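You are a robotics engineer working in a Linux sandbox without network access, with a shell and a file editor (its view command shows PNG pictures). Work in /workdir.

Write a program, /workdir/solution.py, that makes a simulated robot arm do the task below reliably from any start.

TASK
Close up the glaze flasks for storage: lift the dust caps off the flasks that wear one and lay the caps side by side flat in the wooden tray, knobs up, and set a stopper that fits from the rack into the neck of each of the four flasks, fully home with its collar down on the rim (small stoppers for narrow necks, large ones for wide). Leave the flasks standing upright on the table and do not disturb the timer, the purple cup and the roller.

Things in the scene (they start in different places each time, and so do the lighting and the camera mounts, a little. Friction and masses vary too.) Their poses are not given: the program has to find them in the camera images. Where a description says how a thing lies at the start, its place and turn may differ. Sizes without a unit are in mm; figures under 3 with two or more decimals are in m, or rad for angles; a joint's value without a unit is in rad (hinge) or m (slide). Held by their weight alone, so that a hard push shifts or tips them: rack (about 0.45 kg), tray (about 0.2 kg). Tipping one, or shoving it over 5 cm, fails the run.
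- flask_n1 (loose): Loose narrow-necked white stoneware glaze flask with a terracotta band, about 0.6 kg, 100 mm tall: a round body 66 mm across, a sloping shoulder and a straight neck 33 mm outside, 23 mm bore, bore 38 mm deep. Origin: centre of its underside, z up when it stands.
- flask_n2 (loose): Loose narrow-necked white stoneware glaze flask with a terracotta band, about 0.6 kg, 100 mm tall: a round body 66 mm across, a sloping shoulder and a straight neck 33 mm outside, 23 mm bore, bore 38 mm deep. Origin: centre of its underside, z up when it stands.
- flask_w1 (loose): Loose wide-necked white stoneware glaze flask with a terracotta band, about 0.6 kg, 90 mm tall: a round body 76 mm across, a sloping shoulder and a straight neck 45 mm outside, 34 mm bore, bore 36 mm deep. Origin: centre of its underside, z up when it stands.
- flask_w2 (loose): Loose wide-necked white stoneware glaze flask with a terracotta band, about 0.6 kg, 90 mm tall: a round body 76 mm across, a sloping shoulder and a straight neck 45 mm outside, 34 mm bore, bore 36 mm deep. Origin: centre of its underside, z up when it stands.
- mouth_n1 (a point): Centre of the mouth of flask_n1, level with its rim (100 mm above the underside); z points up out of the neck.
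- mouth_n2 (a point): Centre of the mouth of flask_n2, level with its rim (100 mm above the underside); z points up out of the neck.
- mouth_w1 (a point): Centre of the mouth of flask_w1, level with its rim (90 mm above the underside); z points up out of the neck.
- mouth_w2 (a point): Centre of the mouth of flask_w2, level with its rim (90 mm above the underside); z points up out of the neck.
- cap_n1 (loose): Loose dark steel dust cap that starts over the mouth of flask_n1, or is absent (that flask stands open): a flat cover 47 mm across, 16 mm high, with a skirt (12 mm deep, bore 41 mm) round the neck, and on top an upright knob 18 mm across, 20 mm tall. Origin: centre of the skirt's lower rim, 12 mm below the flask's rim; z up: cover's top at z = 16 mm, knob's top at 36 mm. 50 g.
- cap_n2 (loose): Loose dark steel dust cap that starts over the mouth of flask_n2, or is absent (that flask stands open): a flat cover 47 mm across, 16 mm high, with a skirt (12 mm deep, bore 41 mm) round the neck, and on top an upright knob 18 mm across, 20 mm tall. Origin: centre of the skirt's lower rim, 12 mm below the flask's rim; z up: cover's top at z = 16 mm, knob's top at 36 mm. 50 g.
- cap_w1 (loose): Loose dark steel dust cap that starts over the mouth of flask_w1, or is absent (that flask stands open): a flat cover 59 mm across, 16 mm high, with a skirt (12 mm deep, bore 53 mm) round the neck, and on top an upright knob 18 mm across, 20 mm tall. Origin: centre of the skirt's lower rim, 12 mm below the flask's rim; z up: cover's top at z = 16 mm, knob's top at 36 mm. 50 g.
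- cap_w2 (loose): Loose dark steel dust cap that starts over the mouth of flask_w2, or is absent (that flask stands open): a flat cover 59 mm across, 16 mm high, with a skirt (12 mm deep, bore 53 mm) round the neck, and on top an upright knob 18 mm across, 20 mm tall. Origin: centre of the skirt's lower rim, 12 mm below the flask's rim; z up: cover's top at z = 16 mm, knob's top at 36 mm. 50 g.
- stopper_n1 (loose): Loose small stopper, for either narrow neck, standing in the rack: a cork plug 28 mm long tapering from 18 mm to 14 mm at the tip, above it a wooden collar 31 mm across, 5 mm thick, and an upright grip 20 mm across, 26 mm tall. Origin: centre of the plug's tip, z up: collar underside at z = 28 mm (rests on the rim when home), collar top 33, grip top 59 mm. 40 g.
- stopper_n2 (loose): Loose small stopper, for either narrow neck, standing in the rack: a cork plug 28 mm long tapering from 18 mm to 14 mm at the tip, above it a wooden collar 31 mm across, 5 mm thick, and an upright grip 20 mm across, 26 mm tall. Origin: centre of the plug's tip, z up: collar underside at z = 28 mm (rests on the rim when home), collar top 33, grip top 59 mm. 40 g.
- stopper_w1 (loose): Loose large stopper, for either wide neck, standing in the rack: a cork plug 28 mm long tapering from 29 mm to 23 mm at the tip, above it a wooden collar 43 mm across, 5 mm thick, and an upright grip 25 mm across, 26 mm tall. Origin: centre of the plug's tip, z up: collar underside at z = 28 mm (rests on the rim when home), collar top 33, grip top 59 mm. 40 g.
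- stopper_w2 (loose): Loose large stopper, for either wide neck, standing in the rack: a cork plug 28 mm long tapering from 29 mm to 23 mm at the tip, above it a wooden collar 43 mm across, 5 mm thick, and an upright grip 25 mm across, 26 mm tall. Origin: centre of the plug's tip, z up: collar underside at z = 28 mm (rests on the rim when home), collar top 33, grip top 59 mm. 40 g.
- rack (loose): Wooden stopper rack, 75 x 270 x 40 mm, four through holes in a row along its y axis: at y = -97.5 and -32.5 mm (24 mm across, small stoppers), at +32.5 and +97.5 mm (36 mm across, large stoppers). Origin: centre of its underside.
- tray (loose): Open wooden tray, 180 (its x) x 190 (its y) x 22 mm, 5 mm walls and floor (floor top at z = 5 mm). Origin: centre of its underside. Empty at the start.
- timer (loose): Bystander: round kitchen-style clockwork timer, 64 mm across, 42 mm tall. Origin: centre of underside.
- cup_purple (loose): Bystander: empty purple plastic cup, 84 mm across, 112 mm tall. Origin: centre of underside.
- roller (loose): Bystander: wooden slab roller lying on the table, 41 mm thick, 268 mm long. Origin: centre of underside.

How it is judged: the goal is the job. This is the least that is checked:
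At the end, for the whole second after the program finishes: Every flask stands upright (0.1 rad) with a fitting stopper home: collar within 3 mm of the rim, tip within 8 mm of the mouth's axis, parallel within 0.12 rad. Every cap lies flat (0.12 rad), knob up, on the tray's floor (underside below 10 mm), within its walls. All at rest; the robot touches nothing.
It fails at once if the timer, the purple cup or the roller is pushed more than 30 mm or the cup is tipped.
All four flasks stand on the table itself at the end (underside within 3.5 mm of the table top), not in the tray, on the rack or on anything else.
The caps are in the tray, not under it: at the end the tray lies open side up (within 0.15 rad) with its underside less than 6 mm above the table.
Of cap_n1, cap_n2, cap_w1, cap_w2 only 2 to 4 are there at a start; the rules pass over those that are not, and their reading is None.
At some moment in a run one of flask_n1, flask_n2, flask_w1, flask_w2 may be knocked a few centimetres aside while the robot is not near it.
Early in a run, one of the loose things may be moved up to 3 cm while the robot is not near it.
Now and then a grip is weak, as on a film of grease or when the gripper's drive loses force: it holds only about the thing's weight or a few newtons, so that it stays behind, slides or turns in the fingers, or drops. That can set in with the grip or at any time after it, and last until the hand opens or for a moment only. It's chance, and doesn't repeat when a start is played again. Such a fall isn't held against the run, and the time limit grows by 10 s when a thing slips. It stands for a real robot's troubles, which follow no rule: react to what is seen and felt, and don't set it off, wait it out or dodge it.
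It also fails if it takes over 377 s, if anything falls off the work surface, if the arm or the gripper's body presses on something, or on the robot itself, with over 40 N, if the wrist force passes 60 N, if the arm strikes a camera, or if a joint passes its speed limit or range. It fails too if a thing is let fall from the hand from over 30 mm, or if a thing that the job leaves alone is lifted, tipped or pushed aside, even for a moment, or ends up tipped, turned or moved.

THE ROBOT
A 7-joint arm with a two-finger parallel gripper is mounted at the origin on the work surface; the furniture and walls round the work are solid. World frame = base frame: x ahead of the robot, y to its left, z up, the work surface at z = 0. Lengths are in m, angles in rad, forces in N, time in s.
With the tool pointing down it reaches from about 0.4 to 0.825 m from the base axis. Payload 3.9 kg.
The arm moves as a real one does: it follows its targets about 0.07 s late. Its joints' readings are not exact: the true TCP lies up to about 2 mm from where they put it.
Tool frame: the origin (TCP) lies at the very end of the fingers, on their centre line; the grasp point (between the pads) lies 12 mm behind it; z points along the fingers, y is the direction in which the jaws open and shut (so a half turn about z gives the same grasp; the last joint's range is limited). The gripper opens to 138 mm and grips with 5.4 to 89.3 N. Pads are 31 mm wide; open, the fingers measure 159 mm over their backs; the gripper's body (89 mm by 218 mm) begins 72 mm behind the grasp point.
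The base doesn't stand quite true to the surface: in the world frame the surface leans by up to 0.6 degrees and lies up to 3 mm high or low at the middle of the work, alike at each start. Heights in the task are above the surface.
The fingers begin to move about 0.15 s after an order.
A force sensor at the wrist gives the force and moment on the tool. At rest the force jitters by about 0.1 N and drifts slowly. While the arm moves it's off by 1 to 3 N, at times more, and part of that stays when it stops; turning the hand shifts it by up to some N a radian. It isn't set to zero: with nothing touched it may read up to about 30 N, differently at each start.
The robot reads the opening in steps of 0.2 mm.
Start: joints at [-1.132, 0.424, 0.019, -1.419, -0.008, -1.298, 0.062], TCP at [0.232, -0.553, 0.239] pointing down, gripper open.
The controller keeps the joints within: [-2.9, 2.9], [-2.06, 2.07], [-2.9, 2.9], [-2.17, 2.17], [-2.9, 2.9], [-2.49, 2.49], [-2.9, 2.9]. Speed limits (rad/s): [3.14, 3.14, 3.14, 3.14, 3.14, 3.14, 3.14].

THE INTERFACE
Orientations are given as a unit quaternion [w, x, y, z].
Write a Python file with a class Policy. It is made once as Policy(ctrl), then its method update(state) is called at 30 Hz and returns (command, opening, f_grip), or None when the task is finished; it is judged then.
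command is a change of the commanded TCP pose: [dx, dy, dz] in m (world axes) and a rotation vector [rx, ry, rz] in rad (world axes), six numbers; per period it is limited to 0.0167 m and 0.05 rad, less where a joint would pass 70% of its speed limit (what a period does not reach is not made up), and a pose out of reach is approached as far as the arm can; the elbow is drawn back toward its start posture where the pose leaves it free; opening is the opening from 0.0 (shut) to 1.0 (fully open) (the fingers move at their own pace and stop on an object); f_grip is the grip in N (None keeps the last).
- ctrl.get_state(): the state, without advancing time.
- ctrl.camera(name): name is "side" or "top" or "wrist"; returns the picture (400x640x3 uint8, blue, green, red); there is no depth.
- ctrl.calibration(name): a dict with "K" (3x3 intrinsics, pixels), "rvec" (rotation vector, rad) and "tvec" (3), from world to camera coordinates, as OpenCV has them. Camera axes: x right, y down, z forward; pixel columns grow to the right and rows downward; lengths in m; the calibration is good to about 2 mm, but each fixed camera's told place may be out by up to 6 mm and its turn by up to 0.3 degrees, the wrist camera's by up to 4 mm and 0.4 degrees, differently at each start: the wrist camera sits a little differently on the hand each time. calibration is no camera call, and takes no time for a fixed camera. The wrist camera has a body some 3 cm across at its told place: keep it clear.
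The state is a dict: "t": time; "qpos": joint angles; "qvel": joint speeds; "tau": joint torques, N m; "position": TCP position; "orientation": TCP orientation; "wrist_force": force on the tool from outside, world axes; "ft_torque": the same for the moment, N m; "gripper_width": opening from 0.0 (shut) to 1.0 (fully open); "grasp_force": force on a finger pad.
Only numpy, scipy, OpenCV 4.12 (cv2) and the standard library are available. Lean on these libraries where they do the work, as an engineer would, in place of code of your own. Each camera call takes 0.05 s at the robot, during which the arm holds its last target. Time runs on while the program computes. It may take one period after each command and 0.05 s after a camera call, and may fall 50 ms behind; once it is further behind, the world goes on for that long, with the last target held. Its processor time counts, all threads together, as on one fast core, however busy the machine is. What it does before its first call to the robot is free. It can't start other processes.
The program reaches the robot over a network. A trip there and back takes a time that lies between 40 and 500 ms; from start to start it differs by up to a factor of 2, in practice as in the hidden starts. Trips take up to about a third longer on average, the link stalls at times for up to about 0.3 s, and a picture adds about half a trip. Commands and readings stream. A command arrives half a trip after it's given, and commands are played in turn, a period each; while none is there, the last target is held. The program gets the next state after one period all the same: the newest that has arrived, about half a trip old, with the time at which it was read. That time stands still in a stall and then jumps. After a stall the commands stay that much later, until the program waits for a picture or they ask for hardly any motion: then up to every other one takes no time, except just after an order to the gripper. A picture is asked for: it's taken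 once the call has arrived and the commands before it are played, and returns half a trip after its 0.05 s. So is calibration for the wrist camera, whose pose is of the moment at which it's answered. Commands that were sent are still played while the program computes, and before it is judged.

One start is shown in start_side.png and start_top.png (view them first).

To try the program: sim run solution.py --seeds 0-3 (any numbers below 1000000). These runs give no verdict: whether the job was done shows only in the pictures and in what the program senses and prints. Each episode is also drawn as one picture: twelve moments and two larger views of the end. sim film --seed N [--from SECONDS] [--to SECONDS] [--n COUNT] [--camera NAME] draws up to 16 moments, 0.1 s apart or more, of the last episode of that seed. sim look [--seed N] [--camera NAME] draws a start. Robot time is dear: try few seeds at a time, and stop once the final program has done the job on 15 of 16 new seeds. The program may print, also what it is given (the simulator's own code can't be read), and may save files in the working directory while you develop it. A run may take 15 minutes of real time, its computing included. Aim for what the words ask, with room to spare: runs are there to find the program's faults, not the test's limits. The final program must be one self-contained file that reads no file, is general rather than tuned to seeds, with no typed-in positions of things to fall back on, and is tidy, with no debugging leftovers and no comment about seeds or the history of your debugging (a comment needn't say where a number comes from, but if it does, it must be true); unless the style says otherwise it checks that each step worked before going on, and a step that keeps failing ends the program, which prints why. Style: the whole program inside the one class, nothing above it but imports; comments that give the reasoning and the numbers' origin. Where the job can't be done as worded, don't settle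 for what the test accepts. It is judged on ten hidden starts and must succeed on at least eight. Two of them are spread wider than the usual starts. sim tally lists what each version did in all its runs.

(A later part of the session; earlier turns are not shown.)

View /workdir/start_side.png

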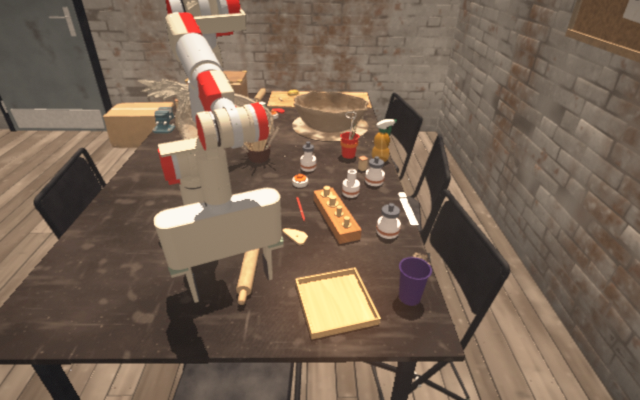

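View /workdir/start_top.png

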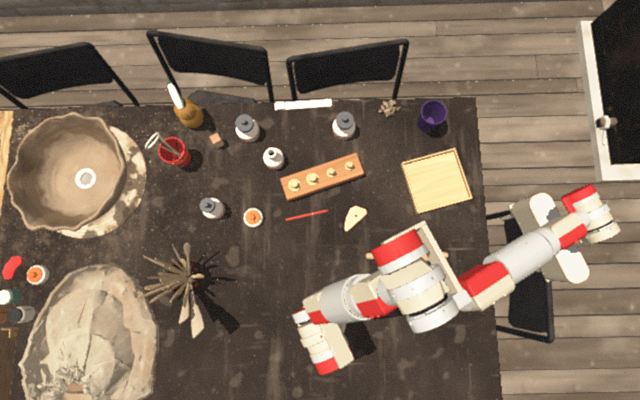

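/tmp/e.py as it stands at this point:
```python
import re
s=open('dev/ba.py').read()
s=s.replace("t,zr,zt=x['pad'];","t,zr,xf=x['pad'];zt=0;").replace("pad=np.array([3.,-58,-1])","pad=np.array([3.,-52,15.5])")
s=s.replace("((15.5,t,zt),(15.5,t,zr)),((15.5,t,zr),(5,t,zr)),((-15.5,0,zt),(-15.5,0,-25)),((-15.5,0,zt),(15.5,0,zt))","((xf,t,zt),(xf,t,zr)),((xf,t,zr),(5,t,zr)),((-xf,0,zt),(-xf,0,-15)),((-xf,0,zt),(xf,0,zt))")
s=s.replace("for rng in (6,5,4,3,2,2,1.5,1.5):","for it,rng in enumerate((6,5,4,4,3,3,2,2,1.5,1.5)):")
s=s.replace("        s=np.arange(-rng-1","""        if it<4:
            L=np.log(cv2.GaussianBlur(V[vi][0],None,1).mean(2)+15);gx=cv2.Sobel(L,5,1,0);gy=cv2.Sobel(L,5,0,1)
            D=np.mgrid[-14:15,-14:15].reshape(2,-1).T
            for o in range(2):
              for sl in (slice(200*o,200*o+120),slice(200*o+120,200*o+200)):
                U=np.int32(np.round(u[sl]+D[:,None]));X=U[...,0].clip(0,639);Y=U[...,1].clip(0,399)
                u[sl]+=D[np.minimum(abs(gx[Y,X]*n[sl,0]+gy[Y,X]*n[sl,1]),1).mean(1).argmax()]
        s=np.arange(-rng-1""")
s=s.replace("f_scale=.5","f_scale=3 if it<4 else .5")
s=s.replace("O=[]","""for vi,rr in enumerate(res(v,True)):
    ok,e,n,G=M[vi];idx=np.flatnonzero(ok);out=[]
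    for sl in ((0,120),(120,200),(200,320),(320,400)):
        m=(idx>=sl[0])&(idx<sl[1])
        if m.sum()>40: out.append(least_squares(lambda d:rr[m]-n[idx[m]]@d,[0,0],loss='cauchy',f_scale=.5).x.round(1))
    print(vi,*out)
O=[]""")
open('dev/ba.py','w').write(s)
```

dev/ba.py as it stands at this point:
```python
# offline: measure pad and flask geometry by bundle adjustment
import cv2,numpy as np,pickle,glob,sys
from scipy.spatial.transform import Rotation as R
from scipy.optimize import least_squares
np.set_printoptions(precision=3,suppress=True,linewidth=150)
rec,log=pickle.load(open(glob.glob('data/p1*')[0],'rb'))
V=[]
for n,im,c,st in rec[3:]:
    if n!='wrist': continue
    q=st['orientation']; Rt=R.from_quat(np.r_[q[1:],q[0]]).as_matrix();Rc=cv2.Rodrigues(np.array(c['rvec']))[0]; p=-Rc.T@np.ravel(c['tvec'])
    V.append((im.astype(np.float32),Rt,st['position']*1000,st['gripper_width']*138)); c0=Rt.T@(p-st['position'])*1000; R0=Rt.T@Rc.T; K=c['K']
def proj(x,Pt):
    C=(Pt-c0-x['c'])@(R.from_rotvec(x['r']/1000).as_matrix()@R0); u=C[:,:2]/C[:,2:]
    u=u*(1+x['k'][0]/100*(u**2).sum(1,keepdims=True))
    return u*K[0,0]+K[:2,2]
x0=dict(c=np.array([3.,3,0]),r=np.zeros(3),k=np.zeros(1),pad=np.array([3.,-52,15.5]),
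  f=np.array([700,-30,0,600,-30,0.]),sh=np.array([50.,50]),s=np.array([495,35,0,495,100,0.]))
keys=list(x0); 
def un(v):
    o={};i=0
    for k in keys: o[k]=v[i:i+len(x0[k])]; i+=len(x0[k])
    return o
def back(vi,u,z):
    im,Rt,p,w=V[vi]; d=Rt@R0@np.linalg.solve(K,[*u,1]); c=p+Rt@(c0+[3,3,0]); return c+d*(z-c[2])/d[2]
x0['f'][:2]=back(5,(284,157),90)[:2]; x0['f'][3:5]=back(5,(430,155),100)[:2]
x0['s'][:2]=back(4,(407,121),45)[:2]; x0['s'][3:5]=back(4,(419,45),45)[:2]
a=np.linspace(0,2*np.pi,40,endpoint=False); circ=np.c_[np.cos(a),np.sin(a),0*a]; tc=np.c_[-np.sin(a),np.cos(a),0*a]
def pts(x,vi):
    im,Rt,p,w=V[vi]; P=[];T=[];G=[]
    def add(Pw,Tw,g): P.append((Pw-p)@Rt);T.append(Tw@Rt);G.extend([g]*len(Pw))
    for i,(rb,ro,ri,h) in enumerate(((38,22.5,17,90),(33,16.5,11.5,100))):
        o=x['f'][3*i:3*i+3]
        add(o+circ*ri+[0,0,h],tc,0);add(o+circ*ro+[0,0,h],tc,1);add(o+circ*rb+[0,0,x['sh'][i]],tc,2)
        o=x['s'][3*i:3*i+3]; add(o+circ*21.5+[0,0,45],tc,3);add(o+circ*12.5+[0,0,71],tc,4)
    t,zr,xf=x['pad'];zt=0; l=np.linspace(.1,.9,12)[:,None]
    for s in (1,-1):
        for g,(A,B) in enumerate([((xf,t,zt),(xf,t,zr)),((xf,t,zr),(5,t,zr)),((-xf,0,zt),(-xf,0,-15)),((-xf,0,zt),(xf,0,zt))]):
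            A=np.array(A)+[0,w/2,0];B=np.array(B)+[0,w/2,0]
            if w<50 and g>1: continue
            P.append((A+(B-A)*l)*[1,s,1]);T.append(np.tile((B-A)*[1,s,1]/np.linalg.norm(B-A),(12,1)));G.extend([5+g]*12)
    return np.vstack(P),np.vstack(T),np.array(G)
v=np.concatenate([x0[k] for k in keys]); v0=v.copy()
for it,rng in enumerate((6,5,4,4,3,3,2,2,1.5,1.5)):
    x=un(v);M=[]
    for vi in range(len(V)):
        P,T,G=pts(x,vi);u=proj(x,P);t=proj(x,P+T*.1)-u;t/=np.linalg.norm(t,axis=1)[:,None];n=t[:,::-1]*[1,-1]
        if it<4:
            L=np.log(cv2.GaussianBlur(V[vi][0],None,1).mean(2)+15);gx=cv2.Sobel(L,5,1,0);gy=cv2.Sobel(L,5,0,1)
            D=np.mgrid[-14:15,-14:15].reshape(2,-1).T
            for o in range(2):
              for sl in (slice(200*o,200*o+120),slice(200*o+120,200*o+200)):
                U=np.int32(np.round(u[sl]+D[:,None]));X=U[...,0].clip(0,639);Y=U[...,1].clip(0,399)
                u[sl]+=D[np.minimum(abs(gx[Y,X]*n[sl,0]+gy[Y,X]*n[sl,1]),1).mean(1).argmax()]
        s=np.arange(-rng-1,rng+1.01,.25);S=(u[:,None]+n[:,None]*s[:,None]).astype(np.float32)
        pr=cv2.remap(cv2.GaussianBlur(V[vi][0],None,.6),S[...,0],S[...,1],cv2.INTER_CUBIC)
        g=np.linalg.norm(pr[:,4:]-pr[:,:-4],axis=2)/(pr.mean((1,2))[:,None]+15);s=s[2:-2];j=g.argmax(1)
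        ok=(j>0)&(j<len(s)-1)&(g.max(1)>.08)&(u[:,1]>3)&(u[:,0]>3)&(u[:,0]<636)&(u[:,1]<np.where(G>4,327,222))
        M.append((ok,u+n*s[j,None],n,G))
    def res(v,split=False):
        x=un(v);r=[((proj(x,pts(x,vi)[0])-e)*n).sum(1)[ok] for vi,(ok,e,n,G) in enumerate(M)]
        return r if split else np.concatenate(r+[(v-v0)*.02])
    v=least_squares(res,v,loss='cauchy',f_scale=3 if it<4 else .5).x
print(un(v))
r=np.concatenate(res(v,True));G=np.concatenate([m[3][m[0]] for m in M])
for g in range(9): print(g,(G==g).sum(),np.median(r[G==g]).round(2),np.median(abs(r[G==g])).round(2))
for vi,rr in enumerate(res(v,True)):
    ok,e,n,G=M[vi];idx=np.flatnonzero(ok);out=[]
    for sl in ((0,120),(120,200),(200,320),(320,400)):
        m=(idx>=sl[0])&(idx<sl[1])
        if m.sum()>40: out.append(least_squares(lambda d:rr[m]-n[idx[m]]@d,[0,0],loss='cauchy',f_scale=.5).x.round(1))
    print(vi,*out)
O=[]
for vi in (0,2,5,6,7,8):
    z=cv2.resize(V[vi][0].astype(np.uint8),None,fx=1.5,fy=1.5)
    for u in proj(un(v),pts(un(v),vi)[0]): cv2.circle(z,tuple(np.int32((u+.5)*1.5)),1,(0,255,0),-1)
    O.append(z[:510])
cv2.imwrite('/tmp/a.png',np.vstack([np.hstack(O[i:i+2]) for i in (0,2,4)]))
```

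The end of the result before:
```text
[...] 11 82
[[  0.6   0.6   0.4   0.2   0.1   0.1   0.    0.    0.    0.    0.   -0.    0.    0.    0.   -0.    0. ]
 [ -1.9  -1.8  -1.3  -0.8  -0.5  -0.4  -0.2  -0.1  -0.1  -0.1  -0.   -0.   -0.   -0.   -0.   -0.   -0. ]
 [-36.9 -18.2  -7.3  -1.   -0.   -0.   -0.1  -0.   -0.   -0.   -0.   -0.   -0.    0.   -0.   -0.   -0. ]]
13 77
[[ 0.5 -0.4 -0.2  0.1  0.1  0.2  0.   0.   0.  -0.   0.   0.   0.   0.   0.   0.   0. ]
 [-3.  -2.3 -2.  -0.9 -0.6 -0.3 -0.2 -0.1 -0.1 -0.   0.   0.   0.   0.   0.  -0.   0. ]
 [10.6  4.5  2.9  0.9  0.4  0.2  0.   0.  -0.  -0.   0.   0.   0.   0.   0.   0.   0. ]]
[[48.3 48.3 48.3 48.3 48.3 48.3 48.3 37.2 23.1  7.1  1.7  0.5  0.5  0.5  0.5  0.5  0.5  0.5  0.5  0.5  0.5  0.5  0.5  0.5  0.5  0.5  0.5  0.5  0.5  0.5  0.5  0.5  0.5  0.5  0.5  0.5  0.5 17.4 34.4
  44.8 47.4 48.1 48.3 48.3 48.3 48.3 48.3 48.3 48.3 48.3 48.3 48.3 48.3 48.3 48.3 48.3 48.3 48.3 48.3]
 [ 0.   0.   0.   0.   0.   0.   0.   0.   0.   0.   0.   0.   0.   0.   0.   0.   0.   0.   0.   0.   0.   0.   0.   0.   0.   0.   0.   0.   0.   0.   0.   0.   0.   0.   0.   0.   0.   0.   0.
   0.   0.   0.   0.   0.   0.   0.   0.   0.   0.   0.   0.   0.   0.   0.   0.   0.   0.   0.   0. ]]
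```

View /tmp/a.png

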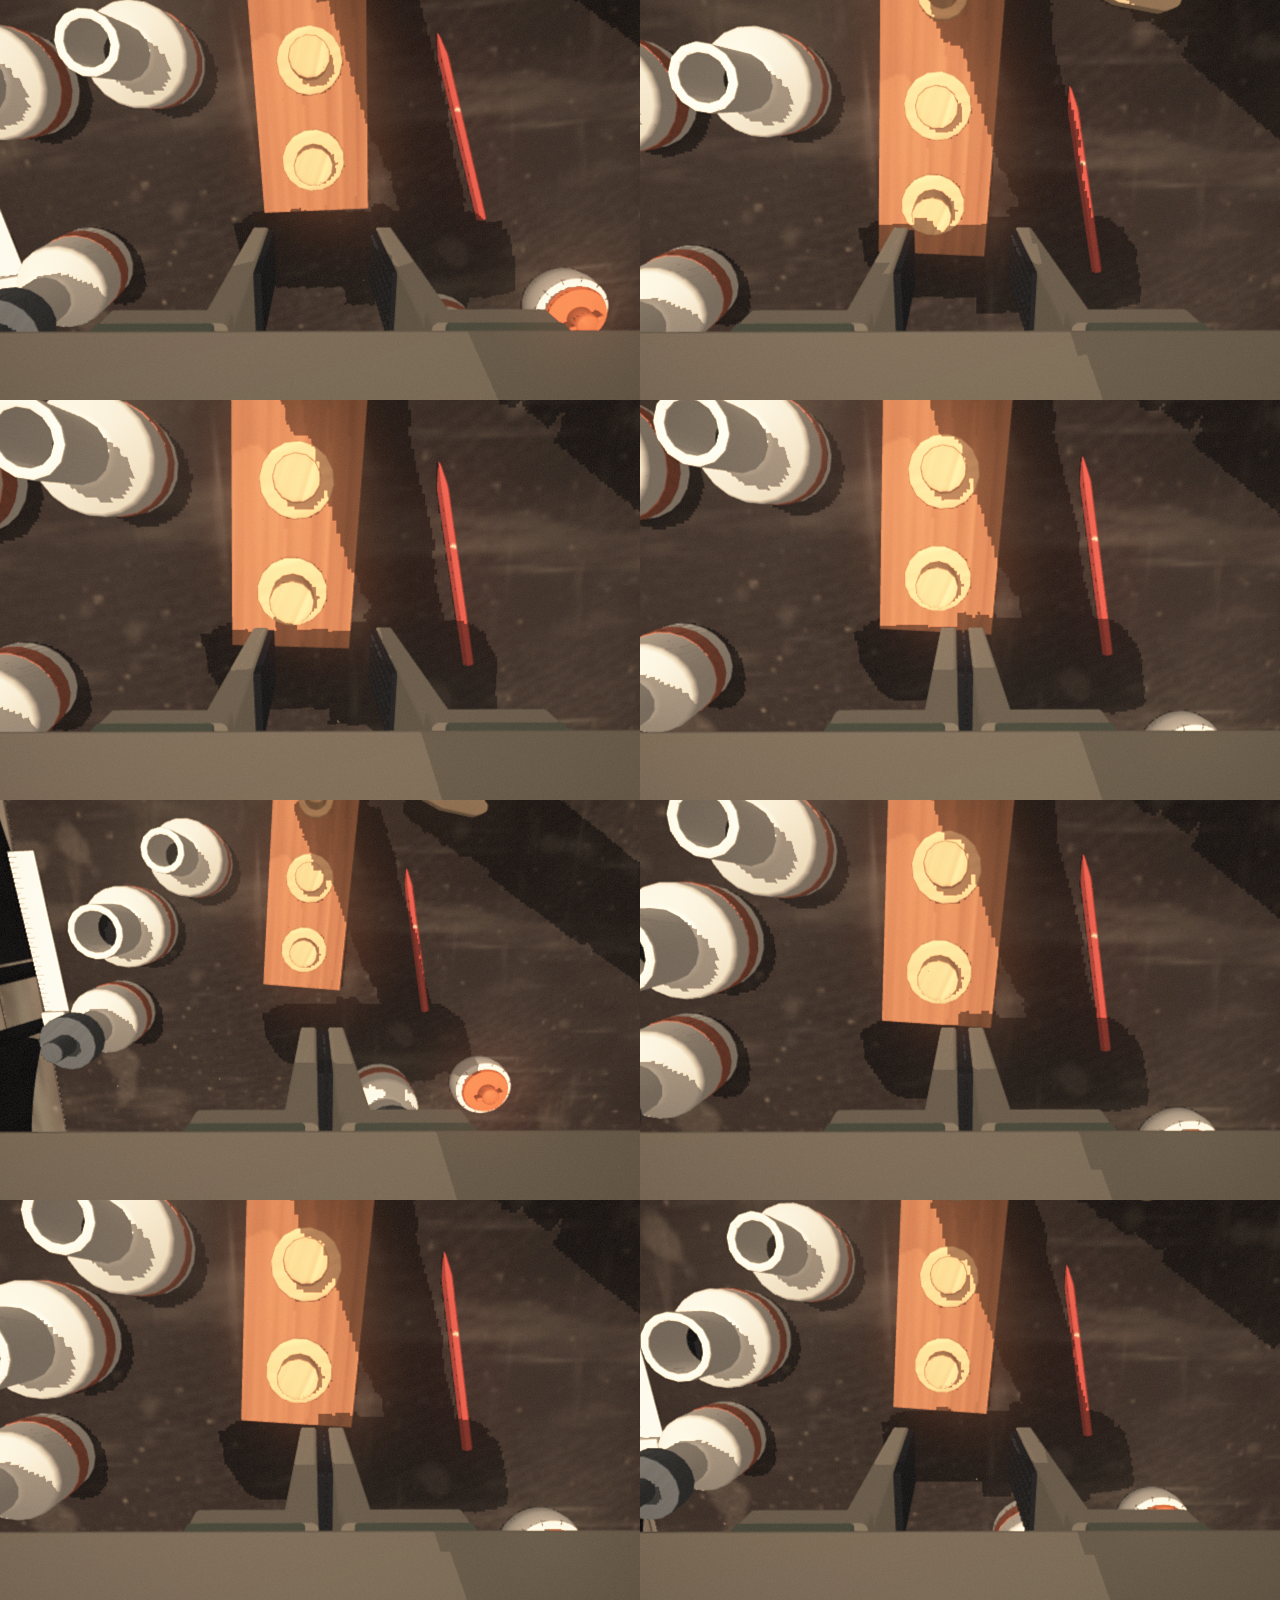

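```bash
cd /workdir; python3 -c "
import cv2,numpy as np,pickle
np.set_printoptions(precision=4,suppress=True,linewidth=200)
rec,log,st0=pickle.load(open('data/p2.pkl','rb'))
for tag in (2,3,4):
  L=[l for l in log if l[3]==tag]; e=L[-1][0]['position']; print(tag,len(L))
  for l in L[-81::3]: print(round(l[0]['t'],2),l[0]['qpos'],((l[0]['position']-e)*1000).round(1),l[1].any())
for r in rec: print(r[3]['qpos'])
"
```

```text
2 82
5.97 [ 0.0702  0.3046  0.1046 -1.5027 -0.0366 -1.3438  1.7508] [-50.   46.8 104.6] True
6.09 [ 0.0702  0.3046  0.1045 -1.5027 -0.0365 -1.3443  1.7508] [-50.2  46.8 104.7] True
6.17 [ 0.0702  0.3046  0.1045 -1.5027 -0.0365 -1.3444  1.7508] [-50.2  46.8 104.7] True
6.29 [ 0.071   0.3046  0.1033 -1.5027 -0.0364 -1.3445  1.7503] [-50.3  46.7 104.6] True
6.38 [ 0.0722  0.3054  0.1013 -1.5027 -0.0355 -1.3444  1.7494] [-50.4  46.5 104.2] True
6.47 [ 0.0729  0.3085  0.0982 -1.5026 -0.0346 -1.3429  1.7464] [-49.9  45.7 102.6] True
6.59 [ 0.0712  0.3221  0.0914 -1.5024 -0.0335 -1.3253  1.7361] [-43.5  42.7  95.1] True
6.65 [ 0.0678  0.3321  0.0881 -1.504  -0.0333 -1.3057  1.729 ] [-37.2  40.1  89. ] True
6.78 [ 0.0556  0.3618  0.08   -1.5149 -0.0327 -1.2626  1.7101] [-27.   30.8  68. ] True
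6.88 [ 0.0439  0.3895  0.0743 -1.5212 -0.0323 -1.2314  1.6935] [-19.4  22.2  49.7] True
6.97 [ 0.0319  0.4173  0.0698 -1.5253 -0.032  -1.1987  1.6779] [-10.9  13.9  32.1] True
7.08 [ 0.0197  0.4408  0.0664 -1.5283 -0.0315 -1.1689  1.6653] [-3.3  5.8 17.1] False
7.18 [ 0.0076  0.457   0.0621 -1.5305 -0.0314 -1.1528  1.6566] [ 0.  -3.4  6.8] False
7.28 [ 0.007   0.4636  0.0562 -1.5314 -0.0313 -1.1457  1.6527] [ 1.2 -6.8  2.7] False
7.38 [ 0.009   0.4655  0.0613 -1.5315 -0.0286 -1.1434  1.65  ] [ 2.1 -1.9  1.2] False
7.48 [ 0.0174  0.4654  0.0597 -1.5315 -0.0282 -1.1438  1.6492] [1.9 2.4 1.4] False
7.58 [ 0.0234  0.4653  0.0582 -1.5315 -0.0265 -1.1438  1.6481] [1.7 5.7 1.4] False
7.67 [ 0.0228  0.4655  0.0553 -1.5316 -0.0269 -1.1436  1.6477] [1.5 3.6 1.3] False
7.77 [ 0.0203  0.4662  0.0527 -1.5316 -0.0261 -1.1438  1.6472] [1.3 0.8 1. ] False
7.86 [ 0.0179  0.4666  0.051  -1.5316 -0.0253 -1.1438  1.6466] [ 1.1 -1.4  0.8] False
7.99 [ 0.0149  0.467   0.0488 -1.5315 -0.0242 -1.1438  1.6457] [ 0.9 -4.1  0.6] False
8.09 [ 0.0171  0.4672  0.0469 -1.5315 -0.0235 -1.1438  1.6452] [ 0.8 -3.6  0.5] False
8.19 [ 0.0207  0.4674  0.0461 -1.5315 -0.0225 -1.1438  1.6446] [ 0.7 -1.6  0.4] False
8.24 [ 0.0222  0.4675  0.0454 -1.5315 -0.0222 -1.1438  1.6442] [ 0.6 -1.   0.4] False
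8.32 [ 0.0239  0.4676  0.0443 -1.5315 -0.0218 -1.1438  1.6438] [ 0.5 -0.4  0.3] False
8.47 [ 0.0262  0.4679  0.0421 -1.5315 -0.0208 -1.1438  1.643 ] [ 0.3 -0.   0.1] False
8.59 [ 0.0275  0.4682  0.0404 -1.5315 -0.0201 -1.1439  1.6423] [0.2 0.  0. ] False
3 74
8.67 [ 0.0281  0.4683  0.0395 -1.5316 -0.0196 -1.1444  1.6419] [ 48.8 -49.7  -1.8] True
9.25 [ 0.0309  0.469   0.035  -1.5291 -0.0174 -1.1454  1.6401] [ 49.3 -49.9  -1.2] True
9.36 [ 0.0309  0.469   0.035  -1.5287 -0.0174 -1.1454  1.6401] [ 49.5 -49.9  -1. ] True
9.47 [ 0.0309  0.469   0.035  -1.5286 -0.0174 -1.1453  1.6401] [ 49.6 -49.8  -1. ] True
9.57 [ 0.0317  0.469   0.034  -1.5285 -0.017  -1.1454  1.6402] [ 49.5 -49.8  -1. ] True
9.67 [ 0.0362  0.4689  0.0322 -1.529  -0.0166 -1.144   1.6432] [ 49.7 -48.   -1. ] True
9.76 [ 0.0477  0.4613  0.0304 -1.5453 -0.0153 -1.136   1.6534] [ 44.4 -42.   -2.5] True
9.88 [ 0.068   0.4444  0.0294 -1.5714 -0.0133 -1.1305  1.6682] [ 33.5 -30.7  -2.1] True
9.97 [ 0.0851  0.4252  0.0269 -1.599  -0.0125 -1.1149  1.6864] [ 25.3 -22.7  -1.1] False
10.04 [ 0.1022  0.4096  0.0253 -1.6214 -0.0112 -1.1133  1.7016] [ 14.6 -14.5  -0.3] False
10.15 [ 0.1283  0.393   0.0237 -1.6453 -0.0101 -1.1049  1.7191] [ 4.9 -1.6  0.3] False
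10.28 [ 0.1408  0.385   0.0225 -1.6568 -0.0085 -1.0988  1.7261] [0.7 4.6 0.6] False
10.38 [ 0.1382  0.3848  0.0198 -1.6581 -0.0085 -1.0972  1.7274] [0.7 1.7 0.3] False
10.47 [ 0.1356  0.3848  0.0181 -1.658  -0.0085 -1.0966  1.7274] [ 1.  -0.6  0.4] False
10.57 [ 0.1335  0.3847  0.0167 -1.6579 -0.0081 -1.0965  1.7275] [ 1.2 -2.4  0.5] False
10.67 [ 0.1321  0.3848  0.0155 -1.658  -0.0072 -1.0966  1.7274] [ 1.1 -3.5  0.5] False
10.75 [ 0.1333  0.3848  0.0141 -1.658  -0.007  -1.0966  1.7274] [ 0.9 -3.6  0.5] False
10.87 [ 0.1368  0.3847  0.0132 -1.658  -0.0057 -1.096   1.7266] [ 0.9 -1.7  0.5] False
10.97 [ 0.1394  0.3847  0.0117 -1.658  -0.0051 -1.096   1.7258] [ 0.8 -0.9  0.5] False
11.07 [ 0.1414  0.3847  0.0104 -1.658  -0.0046 -1.096   1.7252] [ 0.6 -0.4  0.6] False
11.17 [ 0.1427  0.3848  0.0093 -1.658  -0.0041 -1.096   1.7247] [ 0.5 -0.1  0.6] False
11.21 [ 0.1433  0.3848  0.0088 -1.658  -0.004  -1.096   1.7245] [ 0.5 -0.   0.6] False
11.3 [ 0.1442  0.3847  0.0077 -1.658  -0.0035 -1.096   1.724 ] [0.4 0.1 0.6] False
11.46 [ 0.1455  0.3847  0.006  -1.658  -0.0028 -1.096   1.7233] [0.2 0.1 0.7] False
11.57 [ 0.1463  0.3856  0.0048 -1.658  -0.0022 -1.096   1.7229] [ 0.1 -0.   0.2] False
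4 118
13.37 [ 0.0797  0.3883  0.067  -1.6546 -0.0261 -1.0991  1.2903] [-15.   39.6  -0.5] True
13.48 [ 0.0549  0.3883  0.0896 -1.6546 -0.0355 -1.1004  1.1511] [-13.3  35.2  -0.7] True
13.55 [ 0.0401  0.3883  0.1029 -1.6546 -0.041  -1.1013  1.0669] [-12.4  32.5  -0.8] True
13.68 [ 0.0105  0.3884  0.1293 -1.6546 -0.052  -1.1032  0.8931] [-10.5  26.9  -0.9] True
13.75 [-0.0038  0.3883  0.142  -1.6533 -0.0573 -1.1041  0.806 ] [-9.  24.2 -0.4] True
13.88 [-0.0288  0.3884  0.1639 -1.6518 -0.0666 -1.1061  0.6477] [-6.9 19.2  0.1] True
13.98 [-0.0479  0.3895  0.1802 -1.6505 -0.0735 -1.1076  0.5209] [-5.2 15.2  0.1] True
14.07 [-0.0619  0.3905  0.1914 -1.6492 -0.0784 -1.1089  0.4261] [-4.  11.9  0. ] True
14.18 [-0.0757  0.3918  0.2011 -1.6477 -0.0827 -1.1102  0.3304] [-2.8  8.1 -0. ] True
14.28 [-0.0849  0.3929  0.2063 -1.6463 -0.085  -1.1111  0.2642] [-2.   4.9 -0.1] True
14.38 [-0.0929  0.394   0.2085 -1.6446 -0.0862 -1.1119  0.2044] [-1.2  1.2 -0.1] True
14.47 [-0.0942  0.395   0.2047 -1.6433 -0.0865 -1.1122  0.1691] [-0.9 -1.7 -0.1] False
14.57 [-0.0941  0.3958  0.2026 -1.6419 -0.0864 -1.1127  0.1479] [-0.6 -2.7 -0.1] False
14.65 [-0.0916  0.3965  0.2007 -1.6407 -0.0863 -1.1129  0.1375] [-0.2 -2.3 -0. ] False
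14.71 [-0.0888  0.3969  0.1982 -1.6399 -0.0862 -1.113   0.1338] [ 0. -2.  0.] False
14.84 [-0.0813  0.3979  0.1894 -1.6381 -0.0817 -1.1132  0.1297] [ 0.  -1.1  0. ] False
14.91 [-0.0775  0.3984  0.1847 -1.6373 -0.0795 -1.1133  0.1281] [ 0.  -0.8  0. ] False
15.07 [-0.0684  0.3996  0.1737 -1.6352 -0.0743 -1.1133  0.1242] [-0. -0. -0.] False
15.18 [-0.0633  0.4003  0.1683 -1.634  -0.0714 -1.1133  0.1217] [ 0.1  0.8 -0. ] False
15.28 [-0.0585  0.401   0.1642 -1.6328 -0.0687 -1.1133  0.1194] [ 0.2  2.2 -0.1] False
15.38 [-0.0515  0.4017  0.1572 -1.6317 -0.0658 -1.1129  0.117 ] [ 0.4  3.3 -0.1] False
15.47 [-0.0463  0.4023  0.1504 -1.6307 -0.0635 -1.1129  0.1149] [ 0.3  3.3 -0. ] False
15.53 [-0.0439  0.4027  0.1464 -1.6301 -0.0621 -1.1129  0.1136] [ 0.2  2.9 -0. ] False
15.66 [-0.0402  0.4035  0.1383 -1.6289 -0.0592 -1.1134  0.1109] [-0.   1.5 -0. ] False
15.73 [-0.0381  0.404   0.1339 -1.6282 -0.0575 -1.1134  0.1093] [-0.   0.8 -0. ] False
15.87 [-0.034   0.4048  0.1267 -1.6269 -0.0546 -1.1134  0.1066] [-0.   0.1  0. ] False
15.97 [-0.0305  0.4054  0.1217 -1.626  -0.0524 -1.1134  0.1047] [-0. -0. -0.] False
[ 0.0701  0.3045  0.1045 -1.5027 -0.0365 -1.3438  1.7508]
[ 0.0309  0.4689  0.035  -1.53   -0.0174 -1.1454  1.6401]
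[ 0.1492  0.3881  0.0007 -1.6555 -0.0005 -1.0959  1.7213]
[-0.0147  0.408   0.1    -1.6222 -0.0432 -1.1139  0.0964]
[ 0.0902  0.2273 -0.0222 -1.8882  0.0058 -1.0249  0.0654]
[-0.1204  0.3841  0.0712 -1.6585 -0.0279 -1.1003 -1.6126]
[-0.657   1.5932  2.4784 -2.1298 -0.9928 -2.3227 -2.8975]
[-0.6314  1.7227  2.6201 -2.1691 -0.9135 -2.4885 -2.9   ]
[-0.6032  1.7607  2.5778 -2.1689 -0.9671 -2.4884 -2.8998]
[-0.5907  1.7412  2.6021 -2.1677 -0.9592 -2.4886 -2.8996]
[-0.58    1.5031  2.6831 -1.9978 -0.7967 -2.4753 -2.868 ]
[-0.5838  1.7296  2.613  -2.1692 -0.9512 -2.4879 -2.8999]
[-0.5815  1.7347  2.608  -2.1692 -0.9578 -2.4879 -2.8999]
[-0.5865  1.6415  2.6486 -2.1114 -0.8792 -2.4812 -2.8801]
```

```bash
cd /workdir; cat > /tmp/e.py <<'E'
s=open('dev/ba.py').read()
s=s.replace("rec,log=pickle.load(open(glob.glob('data/p1*')[0],'rb'))","rec,log,st0=pickle.load(open('data/p2.pkl','rb'))")
s=s.replace("in rec[3:]:","in rec[:6]:")
s=s.replace("c0=Rt.T@(p-st['position'])*1000; R0=Rt.T@Rc.T; K=c['K']","q=st0['orientation']; Rt=R.from_quat(np.r_[q[1:],q[0]]).as_matrix();c0=Rt.T@(p-st0['position'])*1000; R0=Rt.T@Rc.T; K=c['K']")
s=s.replace("a=np.linspace(0,2","x0['f']=np.array([677.,-39,0,572,-42,0]);x0['s']=np.array([467.,39,0,461,-26,0]);x0['c']=np.array([1.,4,0])\na=np.linspace(0,2")
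s=s.replace("x0['f'][:2]=back","#").replace("x0['s'][:2]=back","#").replace("(0,2,5,6,7,8)","range(6)")
s=s.replace("[(v-v0)*.02]","[(v-v0)*.02]")
open('dev/ba.py','w').write(s)
E
python3 /tmp/e.py; python3 dev/ba.py
```

View /tmp/a.png

```text
{'c': array([2.228, 4.15 , 0.96 ]), 'r': array([-3.452,  2.108,  7.283]), 'k': array([-0.031]), 'pad': array([  2.896, -48.867,  13.96 ]), 'f': array([676.836, -35.049,  -4.878, 573.379, -38.949,  -3.794]), 'sh': array([41.437, 44.791]), 's': array([466.973,  43.591, -10.897, 461.848, -22.517,  -7.888])}
0 432 -0.02 0.27
1 300 -0.51 0.53
2 406 -0.25 0.47
3 348 -0.26 0.45
4 313 -0.22 0.54
5 144 0.24 0.24
6 144 0.01 0.24
7 137 -0.25 0.25
8 134 0.24 0.29
0 [-0.1  0.5] [0.  0.1] [-0.1  0.5] [0.1 0.3]
1 [ 0.2 -0.2] [-0.2 -0.2] [-1.  -0.7]
2 [ 0.9 -0.2] [-0.1 -0.7] [ 0.5 -0.1] [ 0.2 -0.3]
3 [-0.2 -0.8] [ 0.  -0.9]
4 [-0.3  0.2] [-0.2  0.3] [-0.6  0.2]
5 [0.  0.1] [ 0.2 -0.2] [0.5 0.2] [ 0.  -0.1]
```

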